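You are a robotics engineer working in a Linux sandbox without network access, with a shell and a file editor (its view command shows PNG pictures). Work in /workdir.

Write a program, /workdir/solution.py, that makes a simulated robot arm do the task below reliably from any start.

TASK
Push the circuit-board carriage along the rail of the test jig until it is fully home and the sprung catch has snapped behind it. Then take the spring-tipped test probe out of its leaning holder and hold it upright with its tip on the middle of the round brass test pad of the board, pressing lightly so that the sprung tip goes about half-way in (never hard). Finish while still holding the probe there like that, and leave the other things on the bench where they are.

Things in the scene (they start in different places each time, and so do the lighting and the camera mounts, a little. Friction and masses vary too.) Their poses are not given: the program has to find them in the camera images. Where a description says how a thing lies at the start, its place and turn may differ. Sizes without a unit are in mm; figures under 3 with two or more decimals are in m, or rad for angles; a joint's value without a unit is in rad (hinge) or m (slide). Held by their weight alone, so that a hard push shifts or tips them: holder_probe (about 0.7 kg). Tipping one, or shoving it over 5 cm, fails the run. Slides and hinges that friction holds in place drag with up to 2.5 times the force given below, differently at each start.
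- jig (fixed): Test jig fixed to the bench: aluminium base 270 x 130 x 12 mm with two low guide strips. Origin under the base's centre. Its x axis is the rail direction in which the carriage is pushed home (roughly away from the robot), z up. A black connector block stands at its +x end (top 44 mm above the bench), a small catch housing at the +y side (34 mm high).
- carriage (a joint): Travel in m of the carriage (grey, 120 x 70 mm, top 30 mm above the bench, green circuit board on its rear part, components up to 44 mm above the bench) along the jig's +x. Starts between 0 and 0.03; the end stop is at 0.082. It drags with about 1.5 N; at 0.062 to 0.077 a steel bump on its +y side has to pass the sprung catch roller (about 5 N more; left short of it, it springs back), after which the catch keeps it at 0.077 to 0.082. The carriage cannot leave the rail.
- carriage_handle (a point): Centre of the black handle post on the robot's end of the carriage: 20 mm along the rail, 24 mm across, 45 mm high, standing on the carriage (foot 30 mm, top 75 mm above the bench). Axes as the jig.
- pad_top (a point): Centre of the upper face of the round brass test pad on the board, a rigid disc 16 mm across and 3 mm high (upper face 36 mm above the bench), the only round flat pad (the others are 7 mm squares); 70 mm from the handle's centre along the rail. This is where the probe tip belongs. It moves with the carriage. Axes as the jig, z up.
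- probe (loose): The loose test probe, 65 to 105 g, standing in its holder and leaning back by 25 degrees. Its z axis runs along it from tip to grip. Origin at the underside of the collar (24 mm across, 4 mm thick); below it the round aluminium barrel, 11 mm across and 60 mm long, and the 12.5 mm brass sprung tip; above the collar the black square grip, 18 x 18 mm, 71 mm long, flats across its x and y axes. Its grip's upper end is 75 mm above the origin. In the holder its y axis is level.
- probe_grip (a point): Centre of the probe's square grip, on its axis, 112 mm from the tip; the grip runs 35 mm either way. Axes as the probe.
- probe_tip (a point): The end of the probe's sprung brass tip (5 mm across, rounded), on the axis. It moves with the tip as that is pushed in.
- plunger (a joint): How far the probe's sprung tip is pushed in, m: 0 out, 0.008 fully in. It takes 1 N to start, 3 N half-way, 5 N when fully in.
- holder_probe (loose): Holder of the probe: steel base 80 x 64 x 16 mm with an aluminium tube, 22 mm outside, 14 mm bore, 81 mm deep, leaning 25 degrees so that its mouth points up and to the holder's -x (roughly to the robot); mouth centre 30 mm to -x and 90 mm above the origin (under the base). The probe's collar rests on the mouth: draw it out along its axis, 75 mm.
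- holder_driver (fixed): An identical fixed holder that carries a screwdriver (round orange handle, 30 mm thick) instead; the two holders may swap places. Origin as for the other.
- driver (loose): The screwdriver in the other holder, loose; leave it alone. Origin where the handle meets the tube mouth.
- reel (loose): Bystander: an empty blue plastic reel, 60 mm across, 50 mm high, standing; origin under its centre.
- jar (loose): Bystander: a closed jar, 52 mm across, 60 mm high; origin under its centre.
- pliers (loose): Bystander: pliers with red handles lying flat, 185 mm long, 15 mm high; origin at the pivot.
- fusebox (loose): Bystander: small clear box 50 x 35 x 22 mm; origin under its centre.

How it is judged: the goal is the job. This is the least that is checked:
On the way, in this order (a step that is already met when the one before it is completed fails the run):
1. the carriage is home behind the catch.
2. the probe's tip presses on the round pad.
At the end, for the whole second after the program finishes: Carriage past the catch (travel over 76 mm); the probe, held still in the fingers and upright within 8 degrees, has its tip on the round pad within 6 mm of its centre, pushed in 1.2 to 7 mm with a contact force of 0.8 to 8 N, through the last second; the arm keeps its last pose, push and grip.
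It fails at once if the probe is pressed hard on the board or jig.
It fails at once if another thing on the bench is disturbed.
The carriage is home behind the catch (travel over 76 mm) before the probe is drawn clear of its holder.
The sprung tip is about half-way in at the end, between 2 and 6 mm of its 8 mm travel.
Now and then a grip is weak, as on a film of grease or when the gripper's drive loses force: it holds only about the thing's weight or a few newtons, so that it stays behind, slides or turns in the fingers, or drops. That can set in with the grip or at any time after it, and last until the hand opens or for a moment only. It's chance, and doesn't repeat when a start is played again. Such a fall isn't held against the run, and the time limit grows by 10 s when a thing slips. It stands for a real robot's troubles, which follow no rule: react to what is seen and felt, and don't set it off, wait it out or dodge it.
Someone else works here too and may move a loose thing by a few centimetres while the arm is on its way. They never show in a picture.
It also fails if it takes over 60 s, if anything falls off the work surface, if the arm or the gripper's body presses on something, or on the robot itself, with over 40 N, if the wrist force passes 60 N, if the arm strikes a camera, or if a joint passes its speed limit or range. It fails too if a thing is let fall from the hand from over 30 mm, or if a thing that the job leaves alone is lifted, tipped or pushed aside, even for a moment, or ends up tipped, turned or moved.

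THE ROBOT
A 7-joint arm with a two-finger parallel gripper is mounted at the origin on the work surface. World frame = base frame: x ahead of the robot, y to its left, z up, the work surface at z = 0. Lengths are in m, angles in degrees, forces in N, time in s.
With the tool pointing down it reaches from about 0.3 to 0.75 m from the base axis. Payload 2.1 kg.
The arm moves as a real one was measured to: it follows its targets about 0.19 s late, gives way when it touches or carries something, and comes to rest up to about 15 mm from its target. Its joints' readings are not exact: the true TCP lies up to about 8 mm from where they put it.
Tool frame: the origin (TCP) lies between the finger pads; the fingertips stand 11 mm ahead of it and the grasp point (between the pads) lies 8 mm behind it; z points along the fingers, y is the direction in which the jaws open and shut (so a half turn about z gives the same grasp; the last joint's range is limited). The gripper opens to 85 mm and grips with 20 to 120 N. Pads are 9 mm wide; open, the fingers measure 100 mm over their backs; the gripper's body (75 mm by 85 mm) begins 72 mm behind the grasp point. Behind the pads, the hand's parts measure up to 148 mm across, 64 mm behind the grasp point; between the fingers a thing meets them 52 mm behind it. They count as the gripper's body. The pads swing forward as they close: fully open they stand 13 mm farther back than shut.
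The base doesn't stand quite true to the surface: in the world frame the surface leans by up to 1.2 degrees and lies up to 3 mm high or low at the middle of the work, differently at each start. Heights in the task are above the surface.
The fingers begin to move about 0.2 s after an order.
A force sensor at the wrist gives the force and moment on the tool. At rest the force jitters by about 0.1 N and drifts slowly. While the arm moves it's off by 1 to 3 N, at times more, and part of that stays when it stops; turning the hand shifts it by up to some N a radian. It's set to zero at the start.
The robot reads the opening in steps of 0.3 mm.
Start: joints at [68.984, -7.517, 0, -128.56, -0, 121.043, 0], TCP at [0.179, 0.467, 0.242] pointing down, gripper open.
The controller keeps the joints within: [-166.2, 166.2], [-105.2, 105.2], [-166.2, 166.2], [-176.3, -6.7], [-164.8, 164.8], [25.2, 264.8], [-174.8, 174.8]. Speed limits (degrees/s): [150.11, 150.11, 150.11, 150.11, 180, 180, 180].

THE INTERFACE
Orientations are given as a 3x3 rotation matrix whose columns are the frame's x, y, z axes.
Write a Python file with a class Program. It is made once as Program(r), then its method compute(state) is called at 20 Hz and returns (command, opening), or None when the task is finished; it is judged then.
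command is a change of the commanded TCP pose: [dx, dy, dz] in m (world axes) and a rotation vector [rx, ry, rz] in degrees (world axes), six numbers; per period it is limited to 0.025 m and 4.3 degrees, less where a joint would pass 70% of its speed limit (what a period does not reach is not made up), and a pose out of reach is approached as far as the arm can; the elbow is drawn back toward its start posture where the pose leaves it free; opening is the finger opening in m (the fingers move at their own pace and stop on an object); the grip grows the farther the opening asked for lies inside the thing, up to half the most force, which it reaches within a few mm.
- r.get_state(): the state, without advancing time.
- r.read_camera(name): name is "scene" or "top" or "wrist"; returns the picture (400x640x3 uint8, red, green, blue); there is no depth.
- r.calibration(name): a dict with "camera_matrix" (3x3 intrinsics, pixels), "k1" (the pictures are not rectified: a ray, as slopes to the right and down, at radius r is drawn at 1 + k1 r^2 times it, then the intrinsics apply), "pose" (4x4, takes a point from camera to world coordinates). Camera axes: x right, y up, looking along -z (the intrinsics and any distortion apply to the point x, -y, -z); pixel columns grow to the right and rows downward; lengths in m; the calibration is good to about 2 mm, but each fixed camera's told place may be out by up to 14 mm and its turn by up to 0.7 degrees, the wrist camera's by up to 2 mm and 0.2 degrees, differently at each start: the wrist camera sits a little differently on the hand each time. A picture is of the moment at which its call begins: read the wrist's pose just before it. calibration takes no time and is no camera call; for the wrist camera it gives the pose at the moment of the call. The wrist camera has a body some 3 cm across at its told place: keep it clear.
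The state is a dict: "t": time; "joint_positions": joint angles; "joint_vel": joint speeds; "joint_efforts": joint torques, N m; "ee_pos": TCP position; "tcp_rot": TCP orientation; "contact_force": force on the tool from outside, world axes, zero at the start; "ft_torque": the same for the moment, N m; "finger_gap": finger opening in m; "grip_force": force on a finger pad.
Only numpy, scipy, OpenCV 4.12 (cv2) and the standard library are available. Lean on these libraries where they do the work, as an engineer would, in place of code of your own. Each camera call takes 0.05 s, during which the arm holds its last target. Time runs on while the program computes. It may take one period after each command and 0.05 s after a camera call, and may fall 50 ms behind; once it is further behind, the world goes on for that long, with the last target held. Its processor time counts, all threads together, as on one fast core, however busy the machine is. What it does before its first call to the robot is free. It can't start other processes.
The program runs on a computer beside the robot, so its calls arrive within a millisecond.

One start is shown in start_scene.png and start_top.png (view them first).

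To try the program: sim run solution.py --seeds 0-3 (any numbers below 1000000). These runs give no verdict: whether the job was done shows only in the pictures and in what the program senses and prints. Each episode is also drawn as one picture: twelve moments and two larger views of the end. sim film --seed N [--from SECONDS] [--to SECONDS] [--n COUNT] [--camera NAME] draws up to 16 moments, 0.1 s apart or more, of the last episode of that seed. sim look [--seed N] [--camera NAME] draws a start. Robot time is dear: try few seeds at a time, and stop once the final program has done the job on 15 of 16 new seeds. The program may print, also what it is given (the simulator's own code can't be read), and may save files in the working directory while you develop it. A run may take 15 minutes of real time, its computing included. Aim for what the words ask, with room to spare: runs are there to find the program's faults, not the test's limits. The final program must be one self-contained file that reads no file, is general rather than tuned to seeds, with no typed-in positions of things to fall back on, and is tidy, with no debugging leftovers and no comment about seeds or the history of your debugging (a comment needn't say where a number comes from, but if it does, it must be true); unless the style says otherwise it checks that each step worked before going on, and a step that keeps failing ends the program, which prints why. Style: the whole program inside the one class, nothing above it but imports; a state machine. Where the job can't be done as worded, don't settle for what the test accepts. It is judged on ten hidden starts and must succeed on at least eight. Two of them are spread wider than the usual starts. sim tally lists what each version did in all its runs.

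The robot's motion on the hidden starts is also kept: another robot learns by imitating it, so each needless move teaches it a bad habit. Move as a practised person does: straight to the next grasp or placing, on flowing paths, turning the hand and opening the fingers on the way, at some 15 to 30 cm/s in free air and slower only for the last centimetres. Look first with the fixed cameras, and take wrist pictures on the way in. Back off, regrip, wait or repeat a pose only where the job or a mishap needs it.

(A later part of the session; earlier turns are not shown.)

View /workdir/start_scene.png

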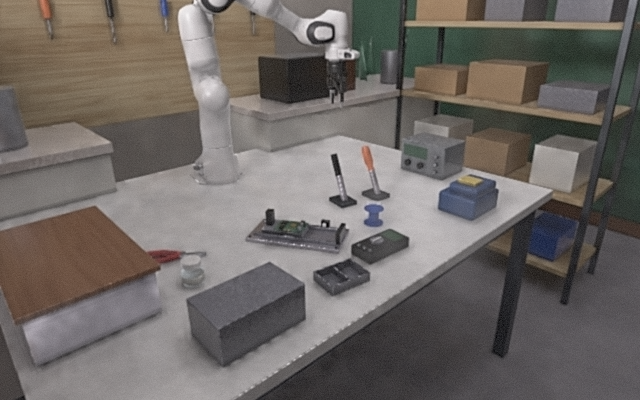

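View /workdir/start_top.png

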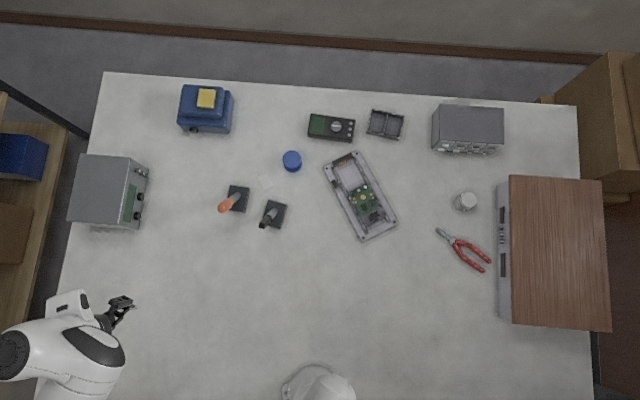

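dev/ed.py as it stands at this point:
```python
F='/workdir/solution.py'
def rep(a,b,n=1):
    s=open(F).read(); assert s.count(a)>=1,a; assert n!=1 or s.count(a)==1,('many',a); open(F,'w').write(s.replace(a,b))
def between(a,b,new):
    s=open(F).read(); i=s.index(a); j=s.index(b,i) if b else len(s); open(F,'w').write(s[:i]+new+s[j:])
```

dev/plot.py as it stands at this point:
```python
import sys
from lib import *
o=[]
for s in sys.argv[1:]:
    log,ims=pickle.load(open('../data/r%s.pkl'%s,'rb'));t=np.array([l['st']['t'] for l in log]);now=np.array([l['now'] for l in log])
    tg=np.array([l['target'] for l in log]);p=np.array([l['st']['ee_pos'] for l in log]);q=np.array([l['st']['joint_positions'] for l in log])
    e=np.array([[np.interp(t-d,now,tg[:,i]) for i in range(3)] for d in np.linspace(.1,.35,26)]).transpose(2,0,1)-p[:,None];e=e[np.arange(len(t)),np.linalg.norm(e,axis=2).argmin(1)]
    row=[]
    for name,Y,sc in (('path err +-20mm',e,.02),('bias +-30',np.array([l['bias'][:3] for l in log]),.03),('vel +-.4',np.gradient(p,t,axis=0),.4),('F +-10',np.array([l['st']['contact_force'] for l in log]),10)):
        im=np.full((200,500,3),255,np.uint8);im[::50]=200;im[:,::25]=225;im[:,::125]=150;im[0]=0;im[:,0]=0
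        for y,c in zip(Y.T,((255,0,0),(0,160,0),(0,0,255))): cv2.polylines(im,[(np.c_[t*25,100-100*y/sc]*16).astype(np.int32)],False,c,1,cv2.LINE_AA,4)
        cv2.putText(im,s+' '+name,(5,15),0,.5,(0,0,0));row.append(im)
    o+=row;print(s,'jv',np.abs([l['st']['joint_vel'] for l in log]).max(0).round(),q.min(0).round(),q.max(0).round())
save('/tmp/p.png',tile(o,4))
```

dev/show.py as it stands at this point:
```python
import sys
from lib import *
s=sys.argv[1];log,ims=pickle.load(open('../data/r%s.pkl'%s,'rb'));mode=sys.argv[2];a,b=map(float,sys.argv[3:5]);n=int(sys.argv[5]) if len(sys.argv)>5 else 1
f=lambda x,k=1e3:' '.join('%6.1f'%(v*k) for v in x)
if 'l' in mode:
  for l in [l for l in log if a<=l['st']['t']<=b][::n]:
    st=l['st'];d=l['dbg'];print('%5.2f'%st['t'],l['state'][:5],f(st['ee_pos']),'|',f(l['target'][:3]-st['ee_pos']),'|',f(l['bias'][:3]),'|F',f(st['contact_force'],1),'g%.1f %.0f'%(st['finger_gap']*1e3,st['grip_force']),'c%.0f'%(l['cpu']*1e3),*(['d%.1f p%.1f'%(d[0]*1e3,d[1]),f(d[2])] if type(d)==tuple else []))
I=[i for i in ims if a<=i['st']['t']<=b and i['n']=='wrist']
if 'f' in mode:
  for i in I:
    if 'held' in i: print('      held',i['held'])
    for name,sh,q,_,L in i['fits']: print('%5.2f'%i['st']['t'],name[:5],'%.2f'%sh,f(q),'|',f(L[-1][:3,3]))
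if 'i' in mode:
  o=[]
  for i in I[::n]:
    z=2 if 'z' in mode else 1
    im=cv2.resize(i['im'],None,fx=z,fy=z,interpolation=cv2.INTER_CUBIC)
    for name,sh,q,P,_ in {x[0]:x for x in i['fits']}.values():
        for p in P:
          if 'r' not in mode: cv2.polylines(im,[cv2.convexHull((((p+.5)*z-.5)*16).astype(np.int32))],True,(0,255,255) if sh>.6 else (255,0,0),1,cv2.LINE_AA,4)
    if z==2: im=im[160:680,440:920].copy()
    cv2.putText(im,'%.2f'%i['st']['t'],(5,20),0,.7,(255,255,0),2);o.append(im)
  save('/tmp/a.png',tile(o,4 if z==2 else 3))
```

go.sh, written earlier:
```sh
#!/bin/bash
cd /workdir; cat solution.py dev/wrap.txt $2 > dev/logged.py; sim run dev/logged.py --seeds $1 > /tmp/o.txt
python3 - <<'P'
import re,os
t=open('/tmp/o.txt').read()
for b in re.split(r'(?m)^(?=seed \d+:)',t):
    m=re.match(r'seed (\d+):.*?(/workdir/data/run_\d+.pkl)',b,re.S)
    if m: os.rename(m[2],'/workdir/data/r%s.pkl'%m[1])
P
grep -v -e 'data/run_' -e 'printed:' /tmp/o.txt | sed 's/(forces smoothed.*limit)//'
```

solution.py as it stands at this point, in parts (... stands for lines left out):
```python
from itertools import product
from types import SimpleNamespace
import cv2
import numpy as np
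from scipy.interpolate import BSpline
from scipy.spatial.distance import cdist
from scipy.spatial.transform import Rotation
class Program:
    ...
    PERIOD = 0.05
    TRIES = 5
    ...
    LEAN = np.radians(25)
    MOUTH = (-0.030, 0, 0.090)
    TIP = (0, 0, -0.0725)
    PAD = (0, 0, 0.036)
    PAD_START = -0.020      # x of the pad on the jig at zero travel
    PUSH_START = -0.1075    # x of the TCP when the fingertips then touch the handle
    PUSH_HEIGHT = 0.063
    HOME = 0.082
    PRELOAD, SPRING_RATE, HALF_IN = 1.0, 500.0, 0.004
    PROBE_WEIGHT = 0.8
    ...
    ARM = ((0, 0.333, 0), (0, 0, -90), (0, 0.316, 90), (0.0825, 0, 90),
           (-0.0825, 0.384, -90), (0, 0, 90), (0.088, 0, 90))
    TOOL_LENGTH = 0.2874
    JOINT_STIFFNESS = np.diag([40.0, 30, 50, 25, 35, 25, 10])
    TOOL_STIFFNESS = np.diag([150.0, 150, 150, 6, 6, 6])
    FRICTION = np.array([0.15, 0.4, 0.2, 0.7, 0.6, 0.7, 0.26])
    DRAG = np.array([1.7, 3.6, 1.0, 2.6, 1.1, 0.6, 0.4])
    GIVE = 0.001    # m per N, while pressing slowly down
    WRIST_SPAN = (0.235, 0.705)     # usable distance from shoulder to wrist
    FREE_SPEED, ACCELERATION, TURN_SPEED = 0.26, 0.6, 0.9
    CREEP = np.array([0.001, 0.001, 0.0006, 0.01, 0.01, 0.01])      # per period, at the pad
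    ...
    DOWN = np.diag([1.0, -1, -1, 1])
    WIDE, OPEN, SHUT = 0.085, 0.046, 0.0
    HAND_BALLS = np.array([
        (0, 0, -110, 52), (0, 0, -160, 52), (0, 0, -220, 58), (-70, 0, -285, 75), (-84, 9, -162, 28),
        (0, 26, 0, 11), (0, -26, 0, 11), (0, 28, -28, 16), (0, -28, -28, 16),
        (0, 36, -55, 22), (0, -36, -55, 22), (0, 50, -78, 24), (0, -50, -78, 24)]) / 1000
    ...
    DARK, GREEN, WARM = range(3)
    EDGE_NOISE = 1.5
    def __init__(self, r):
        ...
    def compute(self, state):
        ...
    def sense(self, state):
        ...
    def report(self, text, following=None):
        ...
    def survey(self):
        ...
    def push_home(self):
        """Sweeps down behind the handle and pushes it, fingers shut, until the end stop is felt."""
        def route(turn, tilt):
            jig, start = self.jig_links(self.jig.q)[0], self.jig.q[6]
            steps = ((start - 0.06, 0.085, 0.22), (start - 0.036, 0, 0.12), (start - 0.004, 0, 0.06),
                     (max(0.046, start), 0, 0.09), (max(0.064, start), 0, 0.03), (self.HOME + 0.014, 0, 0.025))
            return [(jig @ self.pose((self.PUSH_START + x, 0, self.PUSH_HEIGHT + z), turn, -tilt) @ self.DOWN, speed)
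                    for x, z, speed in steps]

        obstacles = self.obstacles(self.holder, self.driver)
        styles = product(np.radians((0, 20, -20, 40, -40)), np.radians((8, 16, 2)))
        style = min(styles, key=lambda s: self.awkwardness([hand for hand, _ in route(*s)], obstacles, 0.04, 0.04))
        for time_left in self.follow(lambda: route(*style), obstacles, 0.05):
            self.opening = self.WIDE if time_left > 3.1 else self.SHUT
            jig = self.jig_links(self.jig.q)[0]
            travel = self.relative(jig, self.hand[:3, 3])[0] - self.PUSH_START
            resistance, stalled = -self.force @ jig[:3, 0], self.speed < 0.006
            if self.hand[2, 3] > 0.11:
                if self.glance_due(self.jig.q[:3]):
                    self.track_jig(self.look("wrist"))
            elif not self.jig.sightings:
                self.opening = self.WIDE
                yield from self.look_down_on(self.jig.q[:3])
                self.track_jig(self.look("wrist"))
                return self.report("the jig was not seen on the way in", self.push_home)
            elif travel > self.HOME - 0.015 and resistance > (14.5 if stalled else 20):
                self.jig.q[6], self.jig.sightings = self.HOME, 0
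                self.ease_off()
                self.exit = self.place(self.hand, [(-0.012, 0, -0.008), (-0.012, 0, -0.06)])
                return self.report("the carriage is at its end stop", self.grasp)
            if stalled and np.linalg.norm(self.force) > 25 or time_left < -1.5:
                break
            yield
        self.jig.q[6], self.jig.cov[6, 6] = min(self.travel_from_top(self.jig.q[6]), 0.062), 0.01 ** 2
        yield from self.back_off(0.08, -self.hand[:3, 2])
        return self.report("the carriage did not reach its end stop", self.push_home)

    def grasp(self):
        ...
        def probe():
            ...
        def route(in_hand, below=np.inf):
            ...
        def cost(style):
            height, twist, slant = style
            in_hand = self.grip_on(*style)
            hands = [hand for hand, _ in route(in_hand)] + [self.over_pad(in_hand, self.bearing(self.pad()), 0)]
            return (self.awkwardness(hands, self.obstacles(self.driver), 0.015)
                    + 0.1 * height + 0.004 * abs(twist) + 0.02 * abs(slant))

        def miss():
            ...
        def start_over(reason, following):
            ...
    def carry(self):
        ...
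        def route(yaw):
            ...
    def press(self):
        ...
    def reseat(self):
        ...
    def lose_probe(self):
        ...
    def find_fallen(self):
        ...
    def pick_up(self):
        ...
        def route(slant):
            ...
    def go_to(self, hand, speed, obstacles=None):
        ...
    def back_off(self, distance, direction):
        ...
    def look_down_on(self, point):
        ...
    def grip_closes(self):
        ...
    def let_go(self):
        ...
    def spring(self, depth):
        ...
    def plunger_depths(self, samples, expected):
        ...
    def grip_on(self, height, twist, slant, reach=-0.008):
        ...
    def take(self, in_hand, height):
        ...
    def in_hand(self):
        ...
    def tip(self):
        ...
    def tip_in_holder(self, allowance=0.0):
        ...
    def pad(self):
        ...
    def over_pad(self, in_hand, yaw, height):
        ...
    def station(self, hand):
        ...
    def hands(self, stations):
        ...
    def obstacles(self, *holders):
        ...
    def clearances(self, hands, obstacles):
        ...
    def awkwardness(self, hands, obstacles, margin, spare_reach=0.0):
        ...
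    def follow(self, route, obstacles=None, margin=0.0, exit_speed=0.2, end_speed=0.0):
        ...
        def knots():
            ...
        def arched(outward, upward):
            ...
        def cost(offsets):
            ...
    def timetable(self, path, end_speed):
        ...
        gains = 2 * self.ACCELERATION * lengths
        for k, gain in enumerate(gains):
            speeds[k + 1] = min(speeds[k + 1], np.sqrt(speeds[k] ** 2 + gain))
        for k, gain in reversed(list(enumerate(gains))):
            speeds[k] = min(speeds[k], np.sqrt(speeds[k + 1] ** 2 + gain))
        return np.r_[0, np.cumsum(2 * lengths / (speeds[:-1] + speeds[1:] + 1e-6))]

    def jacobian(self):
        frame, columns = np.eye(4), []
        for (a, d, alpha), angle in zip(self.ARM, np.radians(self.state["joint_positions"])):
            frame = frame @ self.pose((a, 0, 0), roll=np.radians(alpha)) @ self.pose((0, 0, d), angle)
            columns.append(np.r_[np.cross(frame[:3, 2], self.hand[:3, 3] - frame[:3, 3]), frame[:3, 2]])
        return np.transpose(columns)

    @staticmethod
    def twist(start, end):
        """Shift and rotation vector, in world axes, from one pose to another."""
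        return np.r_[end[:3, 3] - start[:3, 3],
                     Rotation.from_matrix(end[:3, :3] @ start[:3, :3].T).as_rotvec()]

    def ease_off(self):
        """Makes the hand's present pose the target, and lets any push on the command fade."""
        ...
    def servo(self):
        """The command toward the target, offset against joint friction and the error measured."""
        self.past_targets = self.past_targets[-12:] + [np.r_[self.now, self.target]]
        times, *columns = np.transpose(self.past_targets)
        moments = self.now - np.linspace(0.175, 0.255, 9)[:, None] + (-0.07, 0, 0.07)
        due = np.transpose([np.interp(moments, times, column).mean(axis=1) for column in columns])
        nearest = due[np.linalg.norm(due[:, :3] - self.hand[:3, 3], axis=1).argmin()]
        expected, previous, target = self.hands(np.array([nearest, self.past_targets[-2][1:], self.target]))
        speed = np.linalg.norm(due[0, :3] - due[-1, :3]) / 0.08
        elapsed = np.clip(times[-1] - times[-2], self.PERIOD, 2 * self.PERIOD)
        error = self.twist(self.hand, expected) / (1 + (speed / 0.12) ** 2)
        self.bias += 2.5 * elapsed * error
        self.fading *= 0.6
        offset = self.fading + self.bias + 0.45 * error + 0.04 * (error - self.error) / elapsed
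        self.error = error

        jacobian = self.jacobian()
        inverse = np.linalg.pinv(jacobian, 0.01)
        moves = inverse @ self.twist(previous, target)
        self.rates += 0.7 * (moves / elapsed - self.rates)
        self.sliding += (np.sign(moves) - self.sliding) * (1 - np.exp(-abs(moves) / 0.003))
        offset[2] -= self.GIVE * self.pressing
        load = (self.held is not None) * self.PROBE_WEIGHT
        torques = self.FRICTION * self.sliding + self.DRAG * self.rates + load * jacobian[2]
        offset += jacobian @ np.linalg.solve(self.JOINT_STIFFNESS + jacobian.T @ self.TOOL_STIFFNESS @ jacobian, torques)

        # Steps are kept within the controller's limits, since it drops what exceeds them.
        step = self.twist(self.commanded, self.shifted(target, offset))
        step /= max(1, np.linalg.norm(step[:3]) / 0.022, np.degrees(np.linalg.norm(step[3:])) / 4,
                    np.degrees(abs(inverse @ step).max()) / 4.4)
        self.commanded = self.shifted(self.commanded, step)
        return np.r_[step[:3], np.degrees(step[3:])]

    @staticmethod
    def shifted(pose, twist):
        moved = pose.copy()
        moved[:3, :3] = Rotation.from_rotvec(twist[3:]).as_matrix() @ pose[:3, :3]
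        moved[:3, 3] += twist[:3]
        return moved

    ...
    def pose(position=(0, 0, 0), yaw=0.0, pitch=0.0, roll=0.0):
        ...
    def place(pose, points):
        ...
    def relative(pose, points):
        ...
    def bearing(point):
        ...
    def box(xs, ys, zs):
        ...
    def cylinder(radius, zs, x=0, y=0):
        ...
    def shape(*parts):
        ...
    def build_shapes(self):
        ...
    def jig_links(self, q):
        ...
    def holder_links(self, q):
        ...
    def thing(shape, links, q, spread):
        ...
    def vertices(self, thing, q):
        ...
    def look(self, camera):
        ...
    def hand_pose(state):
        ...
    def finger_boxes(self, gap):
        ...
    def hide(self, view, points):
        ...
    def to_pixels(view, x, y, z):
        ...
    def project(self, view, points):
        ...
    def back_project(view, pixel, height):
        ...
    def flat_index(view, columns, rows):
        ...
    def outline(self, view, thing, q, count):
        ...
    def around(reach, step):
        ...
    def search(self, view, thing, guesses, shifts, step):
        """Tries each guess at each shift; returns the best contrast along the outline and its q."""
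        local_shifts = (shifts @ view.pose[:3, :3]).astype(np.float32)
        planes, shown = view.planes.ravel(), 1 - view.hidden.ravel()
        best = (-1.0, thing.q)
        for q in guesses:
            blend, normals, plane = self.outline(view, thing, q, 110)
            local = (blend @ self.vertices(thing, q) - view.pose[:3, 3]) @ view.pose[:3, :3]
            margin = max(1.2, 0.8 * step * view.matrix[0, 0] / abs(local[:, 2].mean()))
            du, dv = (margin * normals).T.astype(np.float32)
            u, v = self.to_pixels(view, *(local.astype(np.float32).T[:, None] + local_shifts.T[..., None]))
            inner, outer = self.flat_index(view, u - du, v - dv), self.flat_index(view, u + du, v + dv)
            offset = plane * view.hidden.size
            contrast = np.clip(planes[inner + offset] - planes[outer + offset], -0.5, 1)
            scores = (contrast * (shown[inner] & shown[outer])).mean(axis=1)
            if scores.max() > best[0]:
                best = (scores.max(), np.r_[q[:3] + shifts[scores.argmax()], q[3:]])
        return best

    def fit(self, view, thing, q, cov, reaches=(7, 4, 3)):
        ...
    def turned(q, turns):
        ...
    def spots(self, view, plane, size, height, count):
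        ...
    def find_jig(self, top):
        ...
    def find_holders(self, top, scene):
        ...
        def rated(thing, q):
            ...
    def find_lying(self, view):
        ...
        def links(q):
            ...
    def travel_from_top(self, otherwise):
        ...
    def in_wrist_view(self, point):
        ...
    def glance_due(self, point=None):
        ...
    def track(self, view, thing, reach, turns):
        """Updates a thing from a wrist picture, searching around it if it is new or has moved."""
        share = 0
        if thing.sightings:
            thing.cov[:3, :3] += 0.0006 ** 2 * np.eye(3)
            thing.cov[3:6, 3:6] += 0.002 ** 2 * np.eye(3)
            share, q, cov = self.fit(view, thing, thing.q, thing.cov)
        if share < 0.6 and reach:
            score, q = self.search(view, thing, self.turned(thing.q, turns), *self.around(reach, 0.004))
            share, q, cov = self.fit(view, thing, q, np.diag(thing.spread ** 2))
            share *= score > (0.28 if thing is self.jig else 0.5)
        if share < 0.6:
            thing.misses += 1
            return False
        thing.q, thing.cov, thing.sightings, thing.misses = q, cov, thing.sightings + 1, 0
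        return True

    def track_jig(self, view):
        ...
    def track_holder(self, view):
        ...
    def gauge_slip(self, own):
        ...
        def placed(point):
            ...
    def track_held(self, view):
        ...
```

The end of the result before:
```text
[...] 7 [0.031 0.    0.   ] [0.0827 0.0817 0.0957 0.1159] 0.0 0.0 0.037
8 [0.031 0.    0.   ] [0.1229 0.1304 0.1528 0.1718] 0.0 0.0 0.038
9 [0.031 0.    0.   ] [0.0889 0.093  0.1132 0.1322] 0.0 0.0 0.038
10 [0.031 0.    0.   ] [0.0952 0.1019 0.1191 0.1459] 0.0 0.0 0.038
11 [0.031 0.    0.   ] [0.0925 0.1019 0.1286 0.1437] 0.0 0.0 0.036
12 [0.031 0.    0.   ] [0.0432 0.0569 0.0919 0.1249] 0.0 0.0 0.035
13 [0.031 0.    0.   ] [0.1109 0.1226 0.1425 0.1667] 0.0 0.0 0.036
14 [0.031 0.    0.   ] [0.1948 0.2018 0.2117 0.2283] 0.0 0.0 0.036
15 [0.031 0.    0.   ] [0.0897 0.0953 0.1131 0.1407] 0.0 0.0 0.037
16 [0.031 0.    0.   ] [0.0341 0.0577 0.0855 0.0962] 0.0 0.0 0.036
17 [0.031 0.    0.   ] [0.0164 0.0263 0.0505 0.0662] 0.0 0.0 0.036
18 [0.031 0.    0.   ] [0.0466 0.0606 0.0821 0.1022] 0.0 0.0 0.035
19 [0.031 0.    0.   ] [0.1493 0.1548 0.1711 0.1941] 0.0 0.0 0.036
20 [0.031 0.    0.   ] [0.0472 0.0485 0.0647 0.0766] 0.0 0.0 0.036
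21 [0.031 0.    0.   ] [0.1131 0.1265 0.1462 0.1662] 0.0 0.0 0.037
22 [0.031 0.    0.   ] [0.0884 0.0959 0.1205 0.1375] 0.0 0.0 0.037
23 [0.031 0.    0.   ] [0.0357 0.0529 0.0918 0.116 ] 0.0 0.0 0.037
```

```bash
cd /workdir/dev; python3 - <<'E'
from ed import *
rep("self.awkwardness(hands, self.obstacles(self.driver), 0.015)","self.awkwardness(hands, self.obstacles(self.driver), 0.018, 0.01)")
E
cat >> wrap.txt <<'E'
    def report(s,t,f=None):
        if t.startswith('done'): t+=' | vision %.1f'%(1e3*(s.pad()-s.tip())[2])+' %s'%(s.held.q*1e3).round(1)
        return super().report(t,f)
E
sed -i 's/^import pickle, time/import pickle, time; np.set_printoptions(suppress=True,legacy="1.25")/' wrap.txt
./go.sh 10-17 | grep -v drawn;  python3 plot.py 10 11 12 13 14 15 16 17
```

View /tmp/p.png

```text
seed 10: ran (21.34 s, 0.29 s of it while the program computed)
  peaks : {'wrist_N': 17.62, 'joint_speed': 0.5}
      5.4 s: the jig was not seen on the way in
      9.0 s: the carriage is at its end stop
      take [ 0.  0. 23.] [ 0.  0. -1.] [0.031 0.    0.   ] (0.4107321, 0.084) J [ -17.   -6.   38. -156.  -44.  170.   69.]
     13.1 s: the probe is gripped
     20.0 s: done: tip 3.5 mm in, 2.8 N, 0.2 mm from the pad's centre, lean 0.0 deg, carriage at 82 mm | vision 3.4 [ 0.4 -0.1  0.8 -0.1 -1.8 -3.7]
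seed 11: ran (18.67 s, 0.32 s of it while the program computed)
  peaks : {'wrist_N': 18.55, 'joint_speed': 0.42}
      6.1 s: the carriage is at its end stop
      take [ 0.  0. 23.] [ 0.  0. -1.] [0.031 0.    0.   ] (0.4249459, 0.076) J [   0.    6.    6. -143.  -52.  171.   64.]
      9.9 s: the probe is gripped
     17.4 s: done: tip 3.5 mm in, 2.7 N, 0.3 mm from the pad's centre, lean 0.0 deg, carriage at 81 mm | vision 5.4 [ 1.6  1.9  1.3 -0.2  0.1 -2.5]
seed 12: ran (16.41 s, 0.26 s of it while the program computed)
  peaks : {'wrist_N': 15.49, 'joint_speed': 0.32}
      5.1 s: the carriage is at its end stop
      take [ 0.  0. 23.] [ 0.  0. -1.] [0.031 0.    0.   ] (0.42784747, 0.08) J [  29.   18.   -1. -128.  -25.  170.   30.]
      8.9 s: the probe is gripped
     15.1 s: done: tip 3.5 mm in, 2.7 N, 0.3 mm from the pad's centre, lean 0.1 deg, carriage at 81 mm | vision 5.3 [ 1.   1.2  1.3  0.1 -1.   0.4]
seed 13: ran (18.42 s, 0.32 s of it while the program computed)
  peaks : {'wrist_N': 18.74, 'joint_speed': 0.4}
      5.8 s: the carriage is at its end stop
      take [ 0.  0. 23.] [ 0.  0. -1.] [0.031 0.    0.   ] (0.4371467, 0.08) J [  22.    6.    1. -143.   32.  173.  -41.]
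      9.5 s: the probe is gripped
     17.1 s: done: tip 3.6 mm in, 2.7 N, 0.1 mm from the pad's centre, lean 0.0 deg, carriage at 81 mm | vision 4.5 [ 0.6  2.3  1.   0.2 -5.7 -1.1]
seed 14: ran (19.5 s, 0.3 s of it while the program computed)
  peaks : {'wrist_N': 18.22, 'joint_speed': 0.41}
      6.1 s: the carriage is at its end stop
      take [ 0.  0. 23.] [ 0.  0. -1.] [0.031 0.    0.   ] (0.49983492, 0.08) J [  28.   21.    2. -123.  -24.  167.   28.]
     10.6 s: the probe is gripped
     18.2 s: done: tip 3.5 mm in, 2.8 N, 0.1 mm from the pad's centre, lean 0.0 deg, carriage at 81 mm | vision 4.9 [-0.4  1.8  2.1  0.3 -6.3 -0.5]
seed 15: ran (20.58 s, 0.28 s of it while the program computed)
  peaks : {'wrist_N': 17.43, 'joint_speed': 0.37}
      4.9 s: the jig was not seen on the way in
      8.5 s: the carriage is at its end stop
      take [ 0.  0. 23.] [ 0.  0. -1.] [0.031 0.    0.   ] (0.41913497, 0.08) J [ -11.  -12.   48. -160.  -36.  171.   72.]
     12.5 s: the probe is gripped
     19.3 s: done: tip 3.7 mm in, 2.8 N, 0.3 mm from the pad's centre, lean 0.0 deg, carriage at 82 mm | vision 4.4 [-0.2 -0.7  0.7 -0.2 -8.3 -7.6]
seed 16: ran (22.37 s, 0.32 s of it while the program computed)
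  peaks : {'wrist_N': 17.75, 'joint_speed': 0.48}
      5.6 s: the jig was not seen on the way in
      9.2 s: the carriage is at its end stop
      take [ 0.  0. 23.] [ 0.  0. -1.] [0.031 0.    0.   ] (0.47121882, 0.08) J [  15.    9.   14. -136.  -50.  155.   84.]
     13.7 s: the probe is gripped
     21.1 s: done: tip 3.7 mm in, 2.9 N, 0.1 mm from the pad's centre, lean 0.0 deg, carriage at 82 mm | vision 5.9 [ 0.6  1.   1.1  0.6 -1.8 -3. ]
seed 17: ran (20.35 s, 0.3 s of it while the program computed)
  peaks : {'wrist_N': 17.65, 'joint_speed': 0.47}
      6.4 s: the carriage is at its end stop
      take [ 0.  0. 34.] [ 0.  0. -1.] [0.042 0.    0.   ] (0.36565036, 0.08) J [ -10.   -9.   41. -161.  -10.  178.   26.]
     10.9 s: the probe is gripped
     19.1 s: done: tip 3.9 mm in, 3.1 N, 1.2 mm from the pad's centre, lean 0.1 deg, carriage at 81 mm | vision 4.3 [-0.8  1.   1.3  0.3 -8.2 -5.2]
8 run
10 jv [39. 45. 35. 75. 49. 56. 37.] [ -18.  -32.  -26. -162.  -45.  108.   -6.] [ 69.  42.  39. -73.   7. 170.  69.]
11 jv [32. 39. 23. 61. 49. 36. 42.] [ -21.  -33.  -18. -161.  -52.  114.   -5.] [ 69.  34.  12. -85.   8. 171.  64.]
12 jv [32. 47. 23. 34. 47. 38. 33.] [   5.  -36.  -30. -166.  -25.  121.  -17.] [  69.   19.    8. -108.    9.  170.   30.]
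13 jv [31. 37. 11. 57. 36. 37. 61.] [ -10.  -25.  -16. -156.  -11.  117.  -41.] [ 69.  30.   1. -92.  32. 173.  41.]
14 jv [24. 35. 20. 59. 33. 33. 44.] [ -12.  -25.  -28. -148.  -24.  104.  -18.] [ 69.  47.  13. -63.  14. 167.  28.]
15 jv [50. 41. 36. 55. 38. 41. 53.] [ -12.  -37.  -21. -166.  -37.  116.   -4.] [  69.   12.   49. -119.    5.  171.   72.]
16 jv [31. 42. 23. 72. 36. 55. 42.] [ -19.  -37.  -25. -161.  -50.  109.   -5.] [ 69.  38.  28. -76.   8. 156.  84.]
17 jv [40. 52. 32. 70. 40. 36. 38.] [ -15.  -38.  -32. -165.  -13.  104.  -34.] [ 69.  50.  41. -59.  20. 178.  27.]
```

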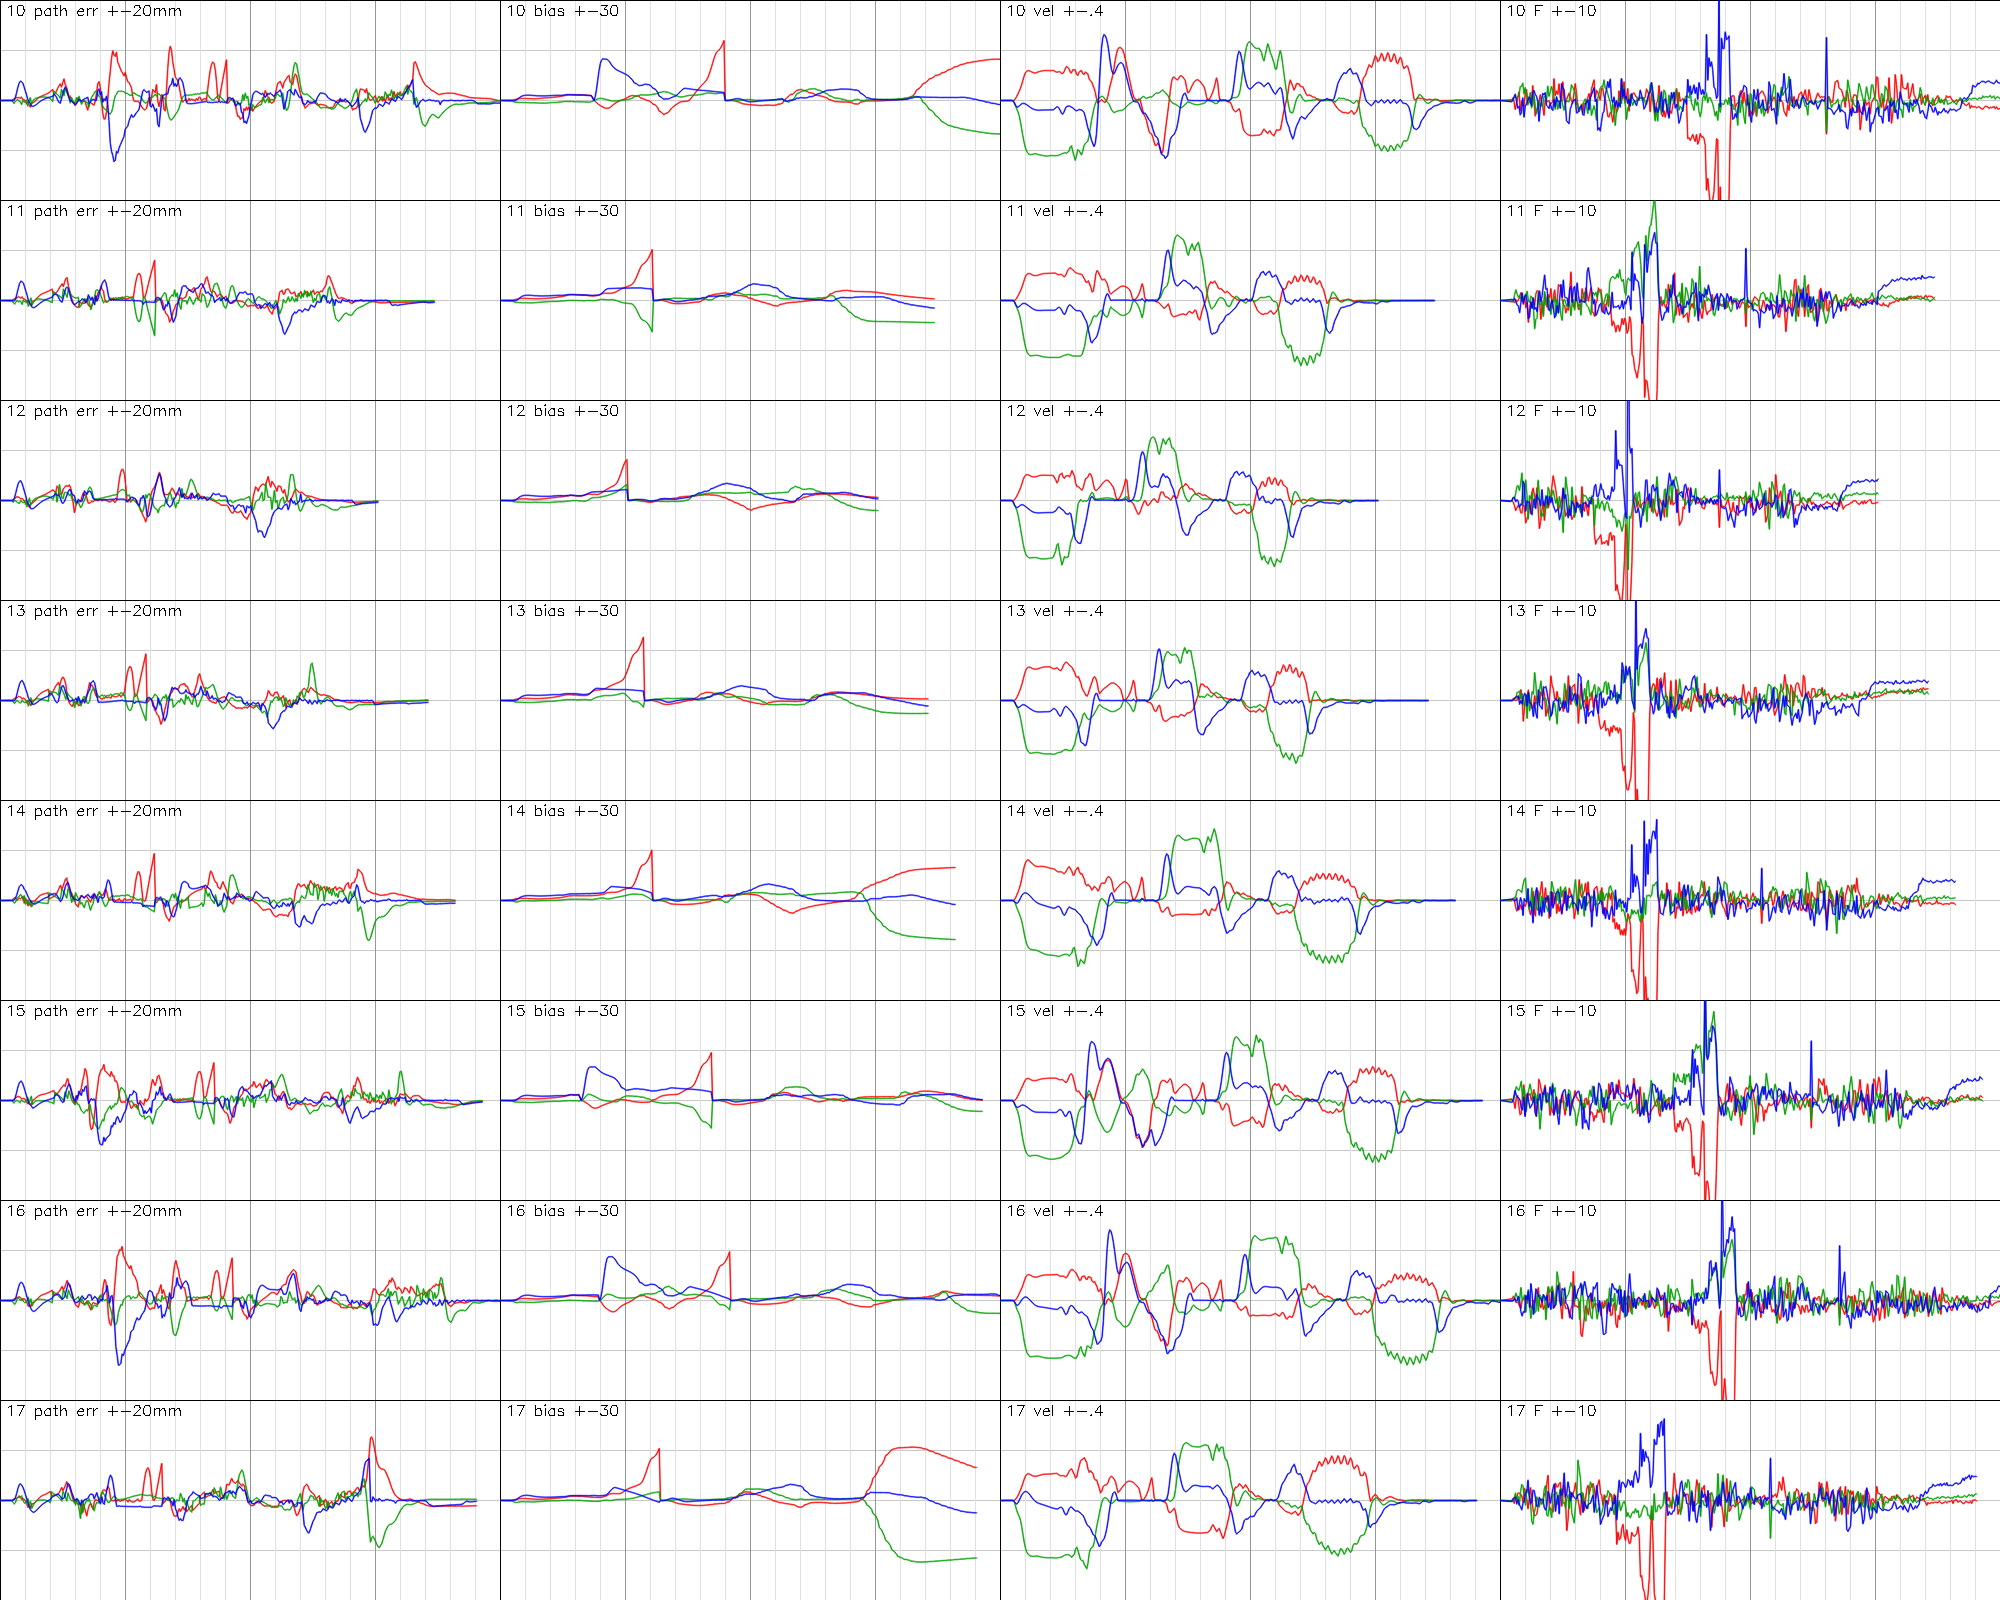

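```bash
cd /workdir/dev; for s in 10 11 12 13 14 15 16 17 3 4 5; do echo s$s; python3 show.py $s f 0 4.2; done; for s in 10 15 16; do python3 show.py $s i 0 4 2; cp /tmp/a.png /tmp/a$s.png; done; python3 -c "
import cv2,numpy as np;cv2.imwrite('/tmp/a.png',np.vstack([cv2.imread('/tmp/a%d.png'%s)[:400] for s in (10,15,16)]))"
```

View /tmp/a.png

```text
s10
 2.64 jig_s 0.75  668.2 -156.2   -1.0 -189.3    3.0    1.1   16.1 |  664.4 -155.5   -0.9
 2.89 jig_s 0.31  635.3 -176.5   -0.4 -307.6    2.6    1.1   19.0 |  634.3 -176.2   -0.4
 3.14 jig_s 0.21  642.0 -117.9   -0.9 -231.7    2.7   -0.0   18.3 |  640.3 -117.5   -0.9
 3.39 jig_s 0.80  663.2 -155.2    1.6 -186.8   -1.6    6.2   13.5 |  656.9 -154.0    1.6
 3.64 jig_s 0.82  662.4 -153.9    1.4 -178.0   -1.6    9.2   13.8 |  656.3 -152.8    1.4
s11
 3.27 jig_s 0.60  604.4 -247.3   -1.4 -802.6   -4.8   -2.3    4.2 |  593.4 -236.0   -1.5
 3.52 jig_s 0.70  603.4 -245.3    0.3 -799.7  -17.8   -4.7    3.8 |  592.1 -233.6   -0.0
s12
 2.11 jig_s 0.68  559.0   -3.9    4.8  142.9  -25.5  -11.0    8.8 |  548.0   -5.5    4.5
 2.36 jig_s 0.70  558.3   -3.8    4.6  143.2  -26.5  -13.3    9.0 |  547.4   -5.4    4.3
 2.61 jig_s 0.71  557.3   -3.4    5.0  143.2  -26.6  -12.9    9.0 |  546.4   -5.0    4.7
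 2.86 jig_s 0.79  556.1   -3.0    4.9  144.7  -26.9  -11.3    8.9 |  545.1   -4.6    4.6
 3.11 jig_s 0.65  555.5   -2.4    4.7  143.7  -26.1   -9.3    9.1 |  544.7   -4.0    4.4
s13
 2.87 jig_s 0.79  615.9 -102.7    1.6 -550.1   -2.7    0.8    1.6 |  600.3  -93.1    1.5
 3.12 jig_s 0.82  615.2 -102.7    1.4 -551.2   -3.5    0.1    1.3 |  599.2  -92.9    1.4
s14
 2.75 jig_s 0.74  684.6 -170.8    5.3 -127.5  -15.8  -10.4   17.9 |  682.6 -170.5    5.2
 3.00 jig_s 0.65  683.5 -170.6    5.3 -126.7  -16.6  -11.5   18.3 |  681.8 -170.4    5.3
 3.25 jig_s 0.87  682.1 -170.0    5.6 -127.2  -16.0  -12.2   18.4 |  680.5 -169.7    5.6
 3.50 jig_s 0.71  680.8 -169.5    5.5 -125.0  -16.3  -10.6   18.4 |  679.2 -169.3    5.5
 3.75 jig_s 0.65  680.2 -168.9    4.9 -125.7  -16.7  -10.0   18.5 |  678.7 -168.7    4.9
s15
 2.88 jig_s 0.72  494.1 -122.0   -2.0 -647.5    0.9    1.9   16.5 |  491.3 -119.9   -2.0
 3.13 jig_s 0.00  490.9 -121.6   -1.4 -650.5    2.1    0.9   16.2 |  487.9 -119.3   -1.4
s16
 3.02 jig_s 0.30  556.8 -253.7   -0.4 -462.5    3.0   -0.3   11.8 |  549.5 -250.1   -0.4
 3.27 jig_s 0.29  617.6 -233.2   -0.2 -520.4    3.3   -0.5   13.6 |  612.0 -230.0   -0.1
 3.52 jig_s 0.82  622.0 -247.5    3.6 -494.7   -0.7    0.4   19.6 |  621.7 -247.3    3.6
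 3.77 jig_s 0.48  630.7 -252.8    3.0 -589.7    4.1    0.8    8.9 |  621.4 -246.7    3.1
s17
 2.85 jig_s 0.74  681.8 -217.8    0.4  -49.0   -5.7    3.1    5.2 |  666.9 -217.1    0.3
 3.10 jig_s 0.69  681.0 -217.4    0.6  -49.3   -6.0    3.3    5.4 |  666.4 -216.6    0.5
 3.35 jig_s 0.00  681.0 -217.4    0.6  -49.3   -6.0    3.3    5.4 |  666.4 -216.6    0.5
 3.60 jig_s 0.71  678.2 -215.5    1.4  -46.3   -9.4    4.6    4.8 |  663.0 -214.8    1.2
 3.85 jig_s 0.75  677.7 -214.9    1.5  -45.7  -13.5    6.4    4.8 |  662.5 -214.2    1.3
s3
 3.15 jig_s 0.73  548.8 -255.8   -1.8   83.3  -24.5   -7.9    1.8 |  530.6 -257.3   -2.2
 3.40 jig_s 0.77  548.2 -255.5   -2.3   82.4  -26.4   -9.4    1.9 |  530.2 -257.0   -2.8
 3.65 jig_s 0.93  547.3 -254.3   -2.4   83.5  -26.7   -9.4    2.0 |  529.3 -255.8   -2.8
 3.90 jig_s 0.81  546.4 -253.2   -2.9   82.9  -27.7   -9.1    2.1 |  528.5 -254.7   -3.4
s4
 2.15 jig_s 0.76  578.0  -40.6    2.2  -81.3   -6.0   -7.2   17.0 |  575.0  -40.4    2.2
 2.40 jig_s 0.84  577.1  -40.4    2.4  -81.5   -5.7   -9.5   17.1 |  574.3  -40.2    2.4
 2.65 jig_s 0.84  576.5  -40.4    2.5  -81.4   -5.9  -10.1   17.3 |  573.8  -40.2    2.5
 2.90 jig_s 0.80  574.8  -40.0    2.7  -79.8   -5.3   -8.8   17.1 |  571.9  -39.8    2.7
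 3.15 jig_s 0.81  573.7  -39.4    2.6  -79.7   -6.0   -6.4   17.1 |  570.8  -39.2    2.6
s5
 2.78 jig_s 0.77  632.1 -190.6   -4.6 -101.4   -6.4    2.9    1.1 |  613.3 -188.7   -4.7
 3.03 jig_s 0.00  632.1 -190.6   -4.6 -101.4   -6.4    2.9    1.1 |  613.3 -188.7   -4.7
 3.03 jig_s 0.00  632.1 -190.6   -4.6 -101.4   -6.4    2.9    1.1 |  613.3 -188.7   -4.7
 3.28 jig_s 0.00  632.1 -190.6   -4.6 -101.4   -6.4    2.9    1.1 |  613.3 -188.7   -4.7
 3.28 jig_s 0.00  628.1 -186.6   -4.6 -101.4   -6.4    2.9    1.1 |  609.3 -184.7   -4.7
 3.53 jig_s 0.72  628.3 -188.3   -3.6 -101.8   -6.8    3.2    0.3 |  608.7 -186.3   -3.8
```

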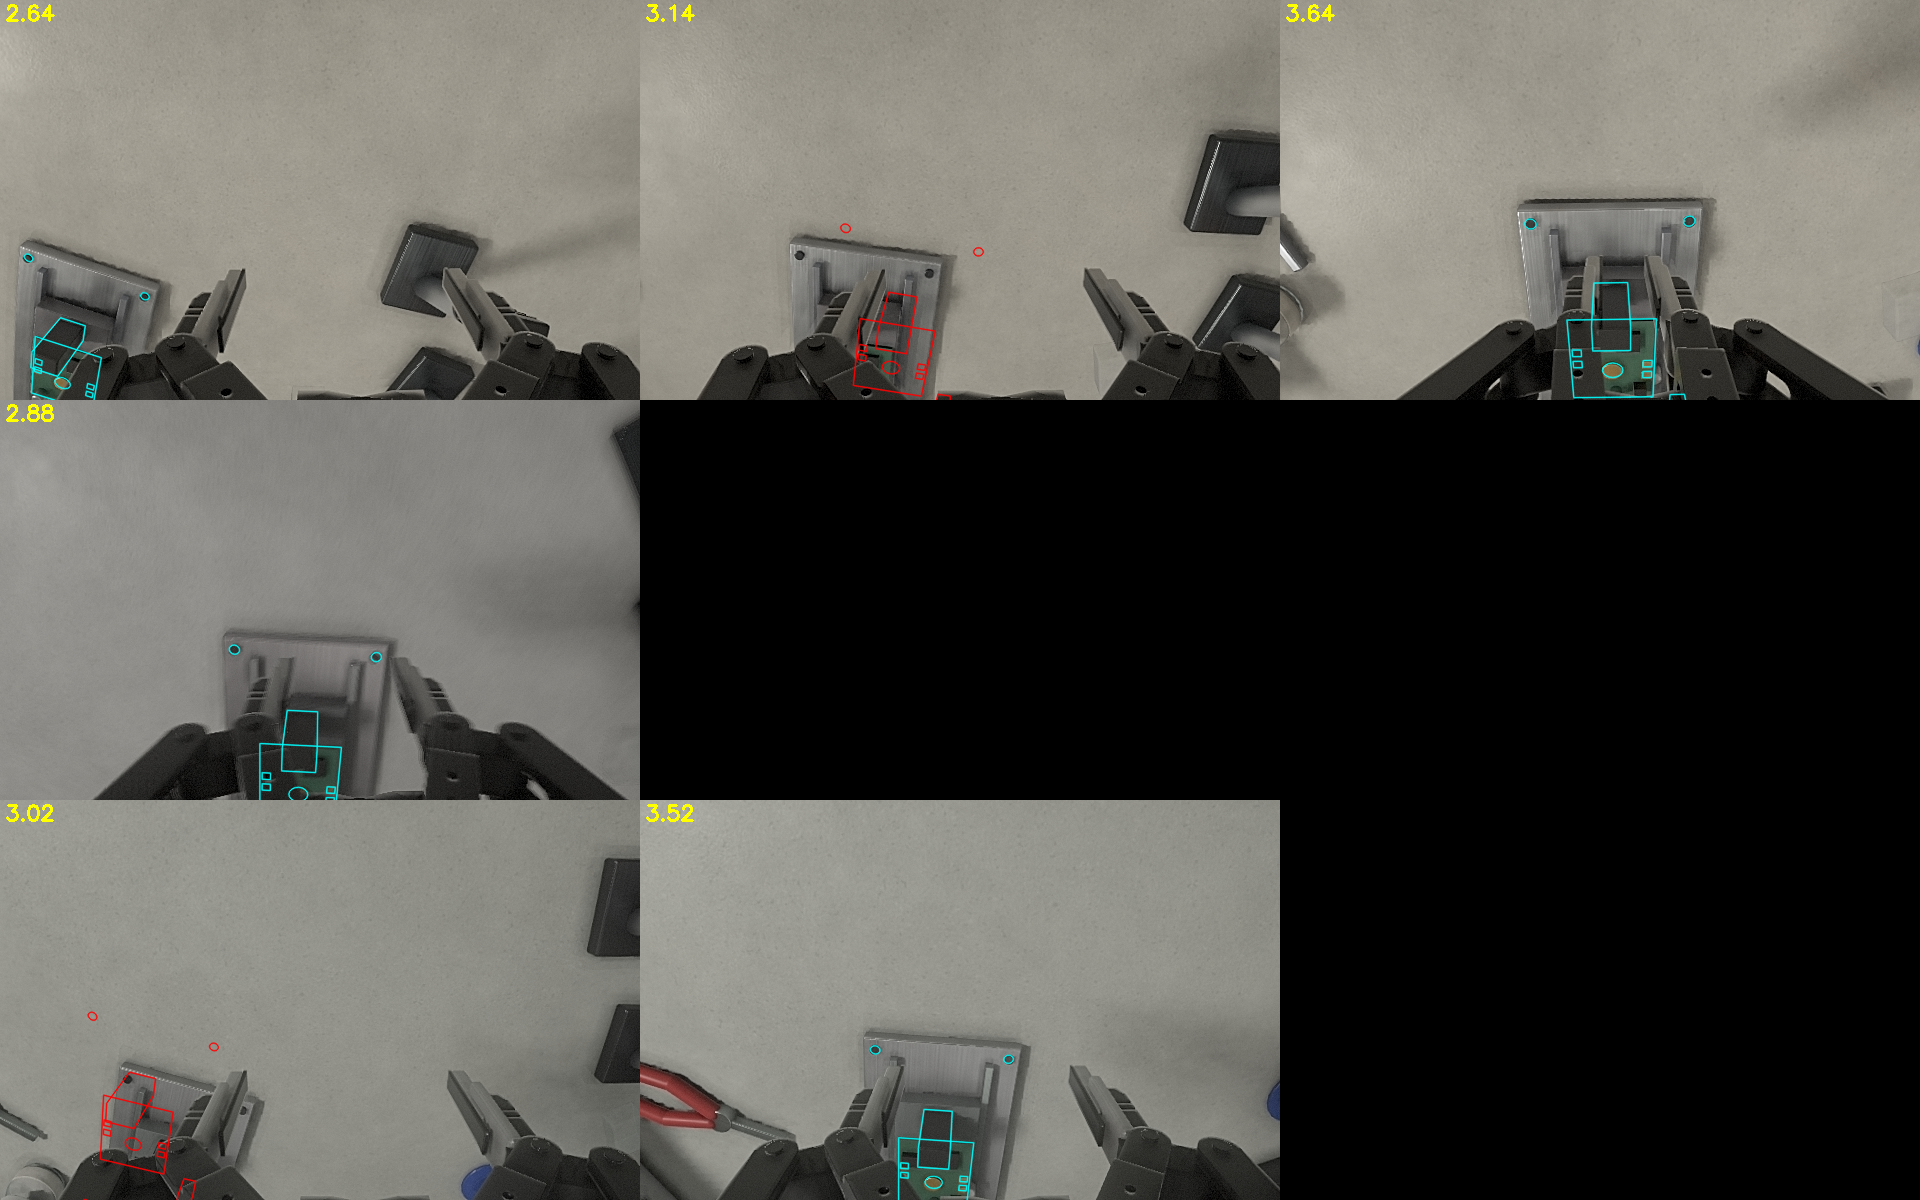

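```bash
cd /workdir/dev; python3 - <<'E'
from ed import *
rep("((start - 0.06, 0.085, 0.22), (start - 0.036, 0, 0.12)","((start - 0.04, 0.11, 0.22), (start - 0.036, 0, 0.12)")
rep("np.radians((8, 16, 2))","np.radians((20, 14, 8, 2))")
rep("self.WIDE if time_left > 3.1 else self.SHUT","self.WIDE if self.target[2] > 0.15 else self.SHUT      # open, they hide less")
rep("if self.glance_due(self.jig.q[:3]):","if self.glance_due(self.place(jig, (-0.05, 0, 0.03))):")
rep("            scores = (contrast * (shown[inner] & shown[outer])).mean(axis=1)\n","            seen = shown[inner] & shown[outer]\n            scores = (contrast * seen).mean(axis=1) / (0.5 + 0.5 * seen.mean(axis=1))\n")
rep("(0.28 if thing is self.jig else 0.5)","(0.15 if thing is self.jig else 0.5)")
between("    def jacobian(","    @staticmethod\n    def twist",'''    def jacobian(self, joints):
        frame, frames = np.eye(4), []
        for (a, d, alpha), angle in zip(self.ARM, joints):
            frame = frame @ self.pose((a, 0, 0), roll=np.radians(alpha)) @ self.pose((0, 0, d), angle)
            frames.append(frame)
        axes, origins = np.array(frames)[:, :3, 2], np.array(frames)[:, :3, 3]
        return np.c_[np.cross(axes, self.place(frame, (0, 0, self.TOOL_LENGTH)) - origins), axes].T

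''')
rep("        jacobian = self.jacobian()\n",'''        joints = np.radians(self.state["joint_positions"])
        ahead = np.linalg.pinv(self.jacobian(joints), 0.01) @ self.twist(self.hand, target)
        jacobian = self.jacobian(joints + ahead)
''')
rep("/ 4.4)","/ 4.2)")
E
cat > h_drop.txt <<'E'
    def hook(s,o):
        if o is not None and s.running.__name__=='carry' and s.entries['carry']==1:
            d=np.linalg.norm((s.tip()-s.pad())[:2])
            if not hasattr(s,'t0') and d<DIST and not s.tip_in_holder(.03): s.t0=s.now
            if hasattr(s,'t0') and s.now<s.t0+.3: return o[0],.026
        return o
E
(cat h_drop.txt; echo DIST=0.25) > h1.txt;  ./go.sh 15-16 dev/h1.txt; for s in 15 16; do python3 show.py $s f 0 4.2; done
```

```text
seed 15: ran (30.32 s, 0.62 s of it while the program computed)
  peaks : {'wrist_N': 18.53, 'joint_speed': 0.66}
      5.5 s: the carriage is at its end stop
      take [ 0.  0. 23.] [ 0.  0. -1.] [0.031 0.    0.   ] (0.4228900969028473, 0.08) J [  -9.  -11.   46. -159.  -38.  170.   74.]
      9.5 s: the probe is gripped
     12.5 s: the probe has slipped out of the fingers
      take [-33.    0.   25.8] [ 0.85  0.   -0.53] [0.031 0.    0.   ] (0.4228900969028473, 0.08) J [ -22.    9.   -6. -148.   66.  144.   41.]
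     19.1 s: the probe is picked up
     29.0 s: done: tip 3.8 mm in, 2.8 N, 1.6 mm from the pad's centre, lean 0.1 deg, carriage at 81 mm | vision 0.7 [ -2.1  -0.9  -0.3   1.2 -13.2   0.6]
seed 16: ran (31.8 s, 3.2 s of it while the program computed)
  peaks : {'wrist_N': 24.46, 'joint_speed': 0.38}
      6.2 s: the carriage is at its end stop
      take [ 0.  0. 23.] [ 0.  0. -1.] [0.031 0.    0.   ] (0.4727787375450134, 0.08) J [  18.    8.   11. -136.  -49.  156.   84.]
     10.7 s: the probe is gripped
     14.1 s: the probe has slipped out of the fingers
     16.1 s: the fallen probe is not under the hand
     18.2 s: the fallen probe is not under the hand
     24.7 s: the fingers did not close on the grip
     27.8 s: the fallen probe is not under the hand
     30.1 s: the fallen probe is not under the hand
     30.1 s: giving up: step 'find_fallen' has been tried 5 times
seed 15 drawn, picture: /workdir/pics/film_47_15.png
seed 16 drawn, picture: /workdir/pics/film_47_16.png
2 run
 2.14 jig_s 0.56  496.2 -124.2   -2.7 -649.3   -3.7    0.3   17.1 |  494.0 -122.5   -2.7
 2.39 jig_s 0.17  452.9 -132.1   -2.1 -575.0    1.7    0.0   15.1 |  448.7 -129.4   -2.1
 2.64 jig_s 0.00  494.9 -121.6   -1.4 -650.5    2.1    0.9   16.2 |  491.9 -119.3   -1.4
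 2.89 jig_s 0.74  494.1 -122.9   -2.5 -649.0   -2.9    4.6   16.5 |  491.3 -120.8   -2.5
 3.14 jig_s 0.79  493.7 -120.6   -2.7 -644.1   -8.8    8.4   16.0 |  490.5 -118.2   -2.7
 2.75 jig_s 0.80  626.4 -250.4    6.5 -506.7  -18.8   -6.5   18.5 |  625.0 -249.7    6.5
 3.00 jig_s 0.84  625.1 -249.8    7.1 -506.0  -18.7   -6.5   18.8 |  624.0 -249.2    7.0
 3.25 jig_s 0.79  622.9 -248.7    8.0 -505.0  -17.1   -7.1   18.6 |  621.8 -248.1    8.0
 3.50 jig_s 0.83  621.2 -248.2    7.8 -504.7  -17.1   -7.1   18.1 |  619.5 -247.2    7.8
 3.75 jig_s 0.83  619.5 -247.4    8.6 -505.0  -16.6   -7.4   17.8 |  617.6 -246.3    8.5
 4.00 jig_s 0.82  619.5 -246.8    8.5 -504.4  -18.4   -6.3   17.8 |  617.6 -245.8    8.4
```

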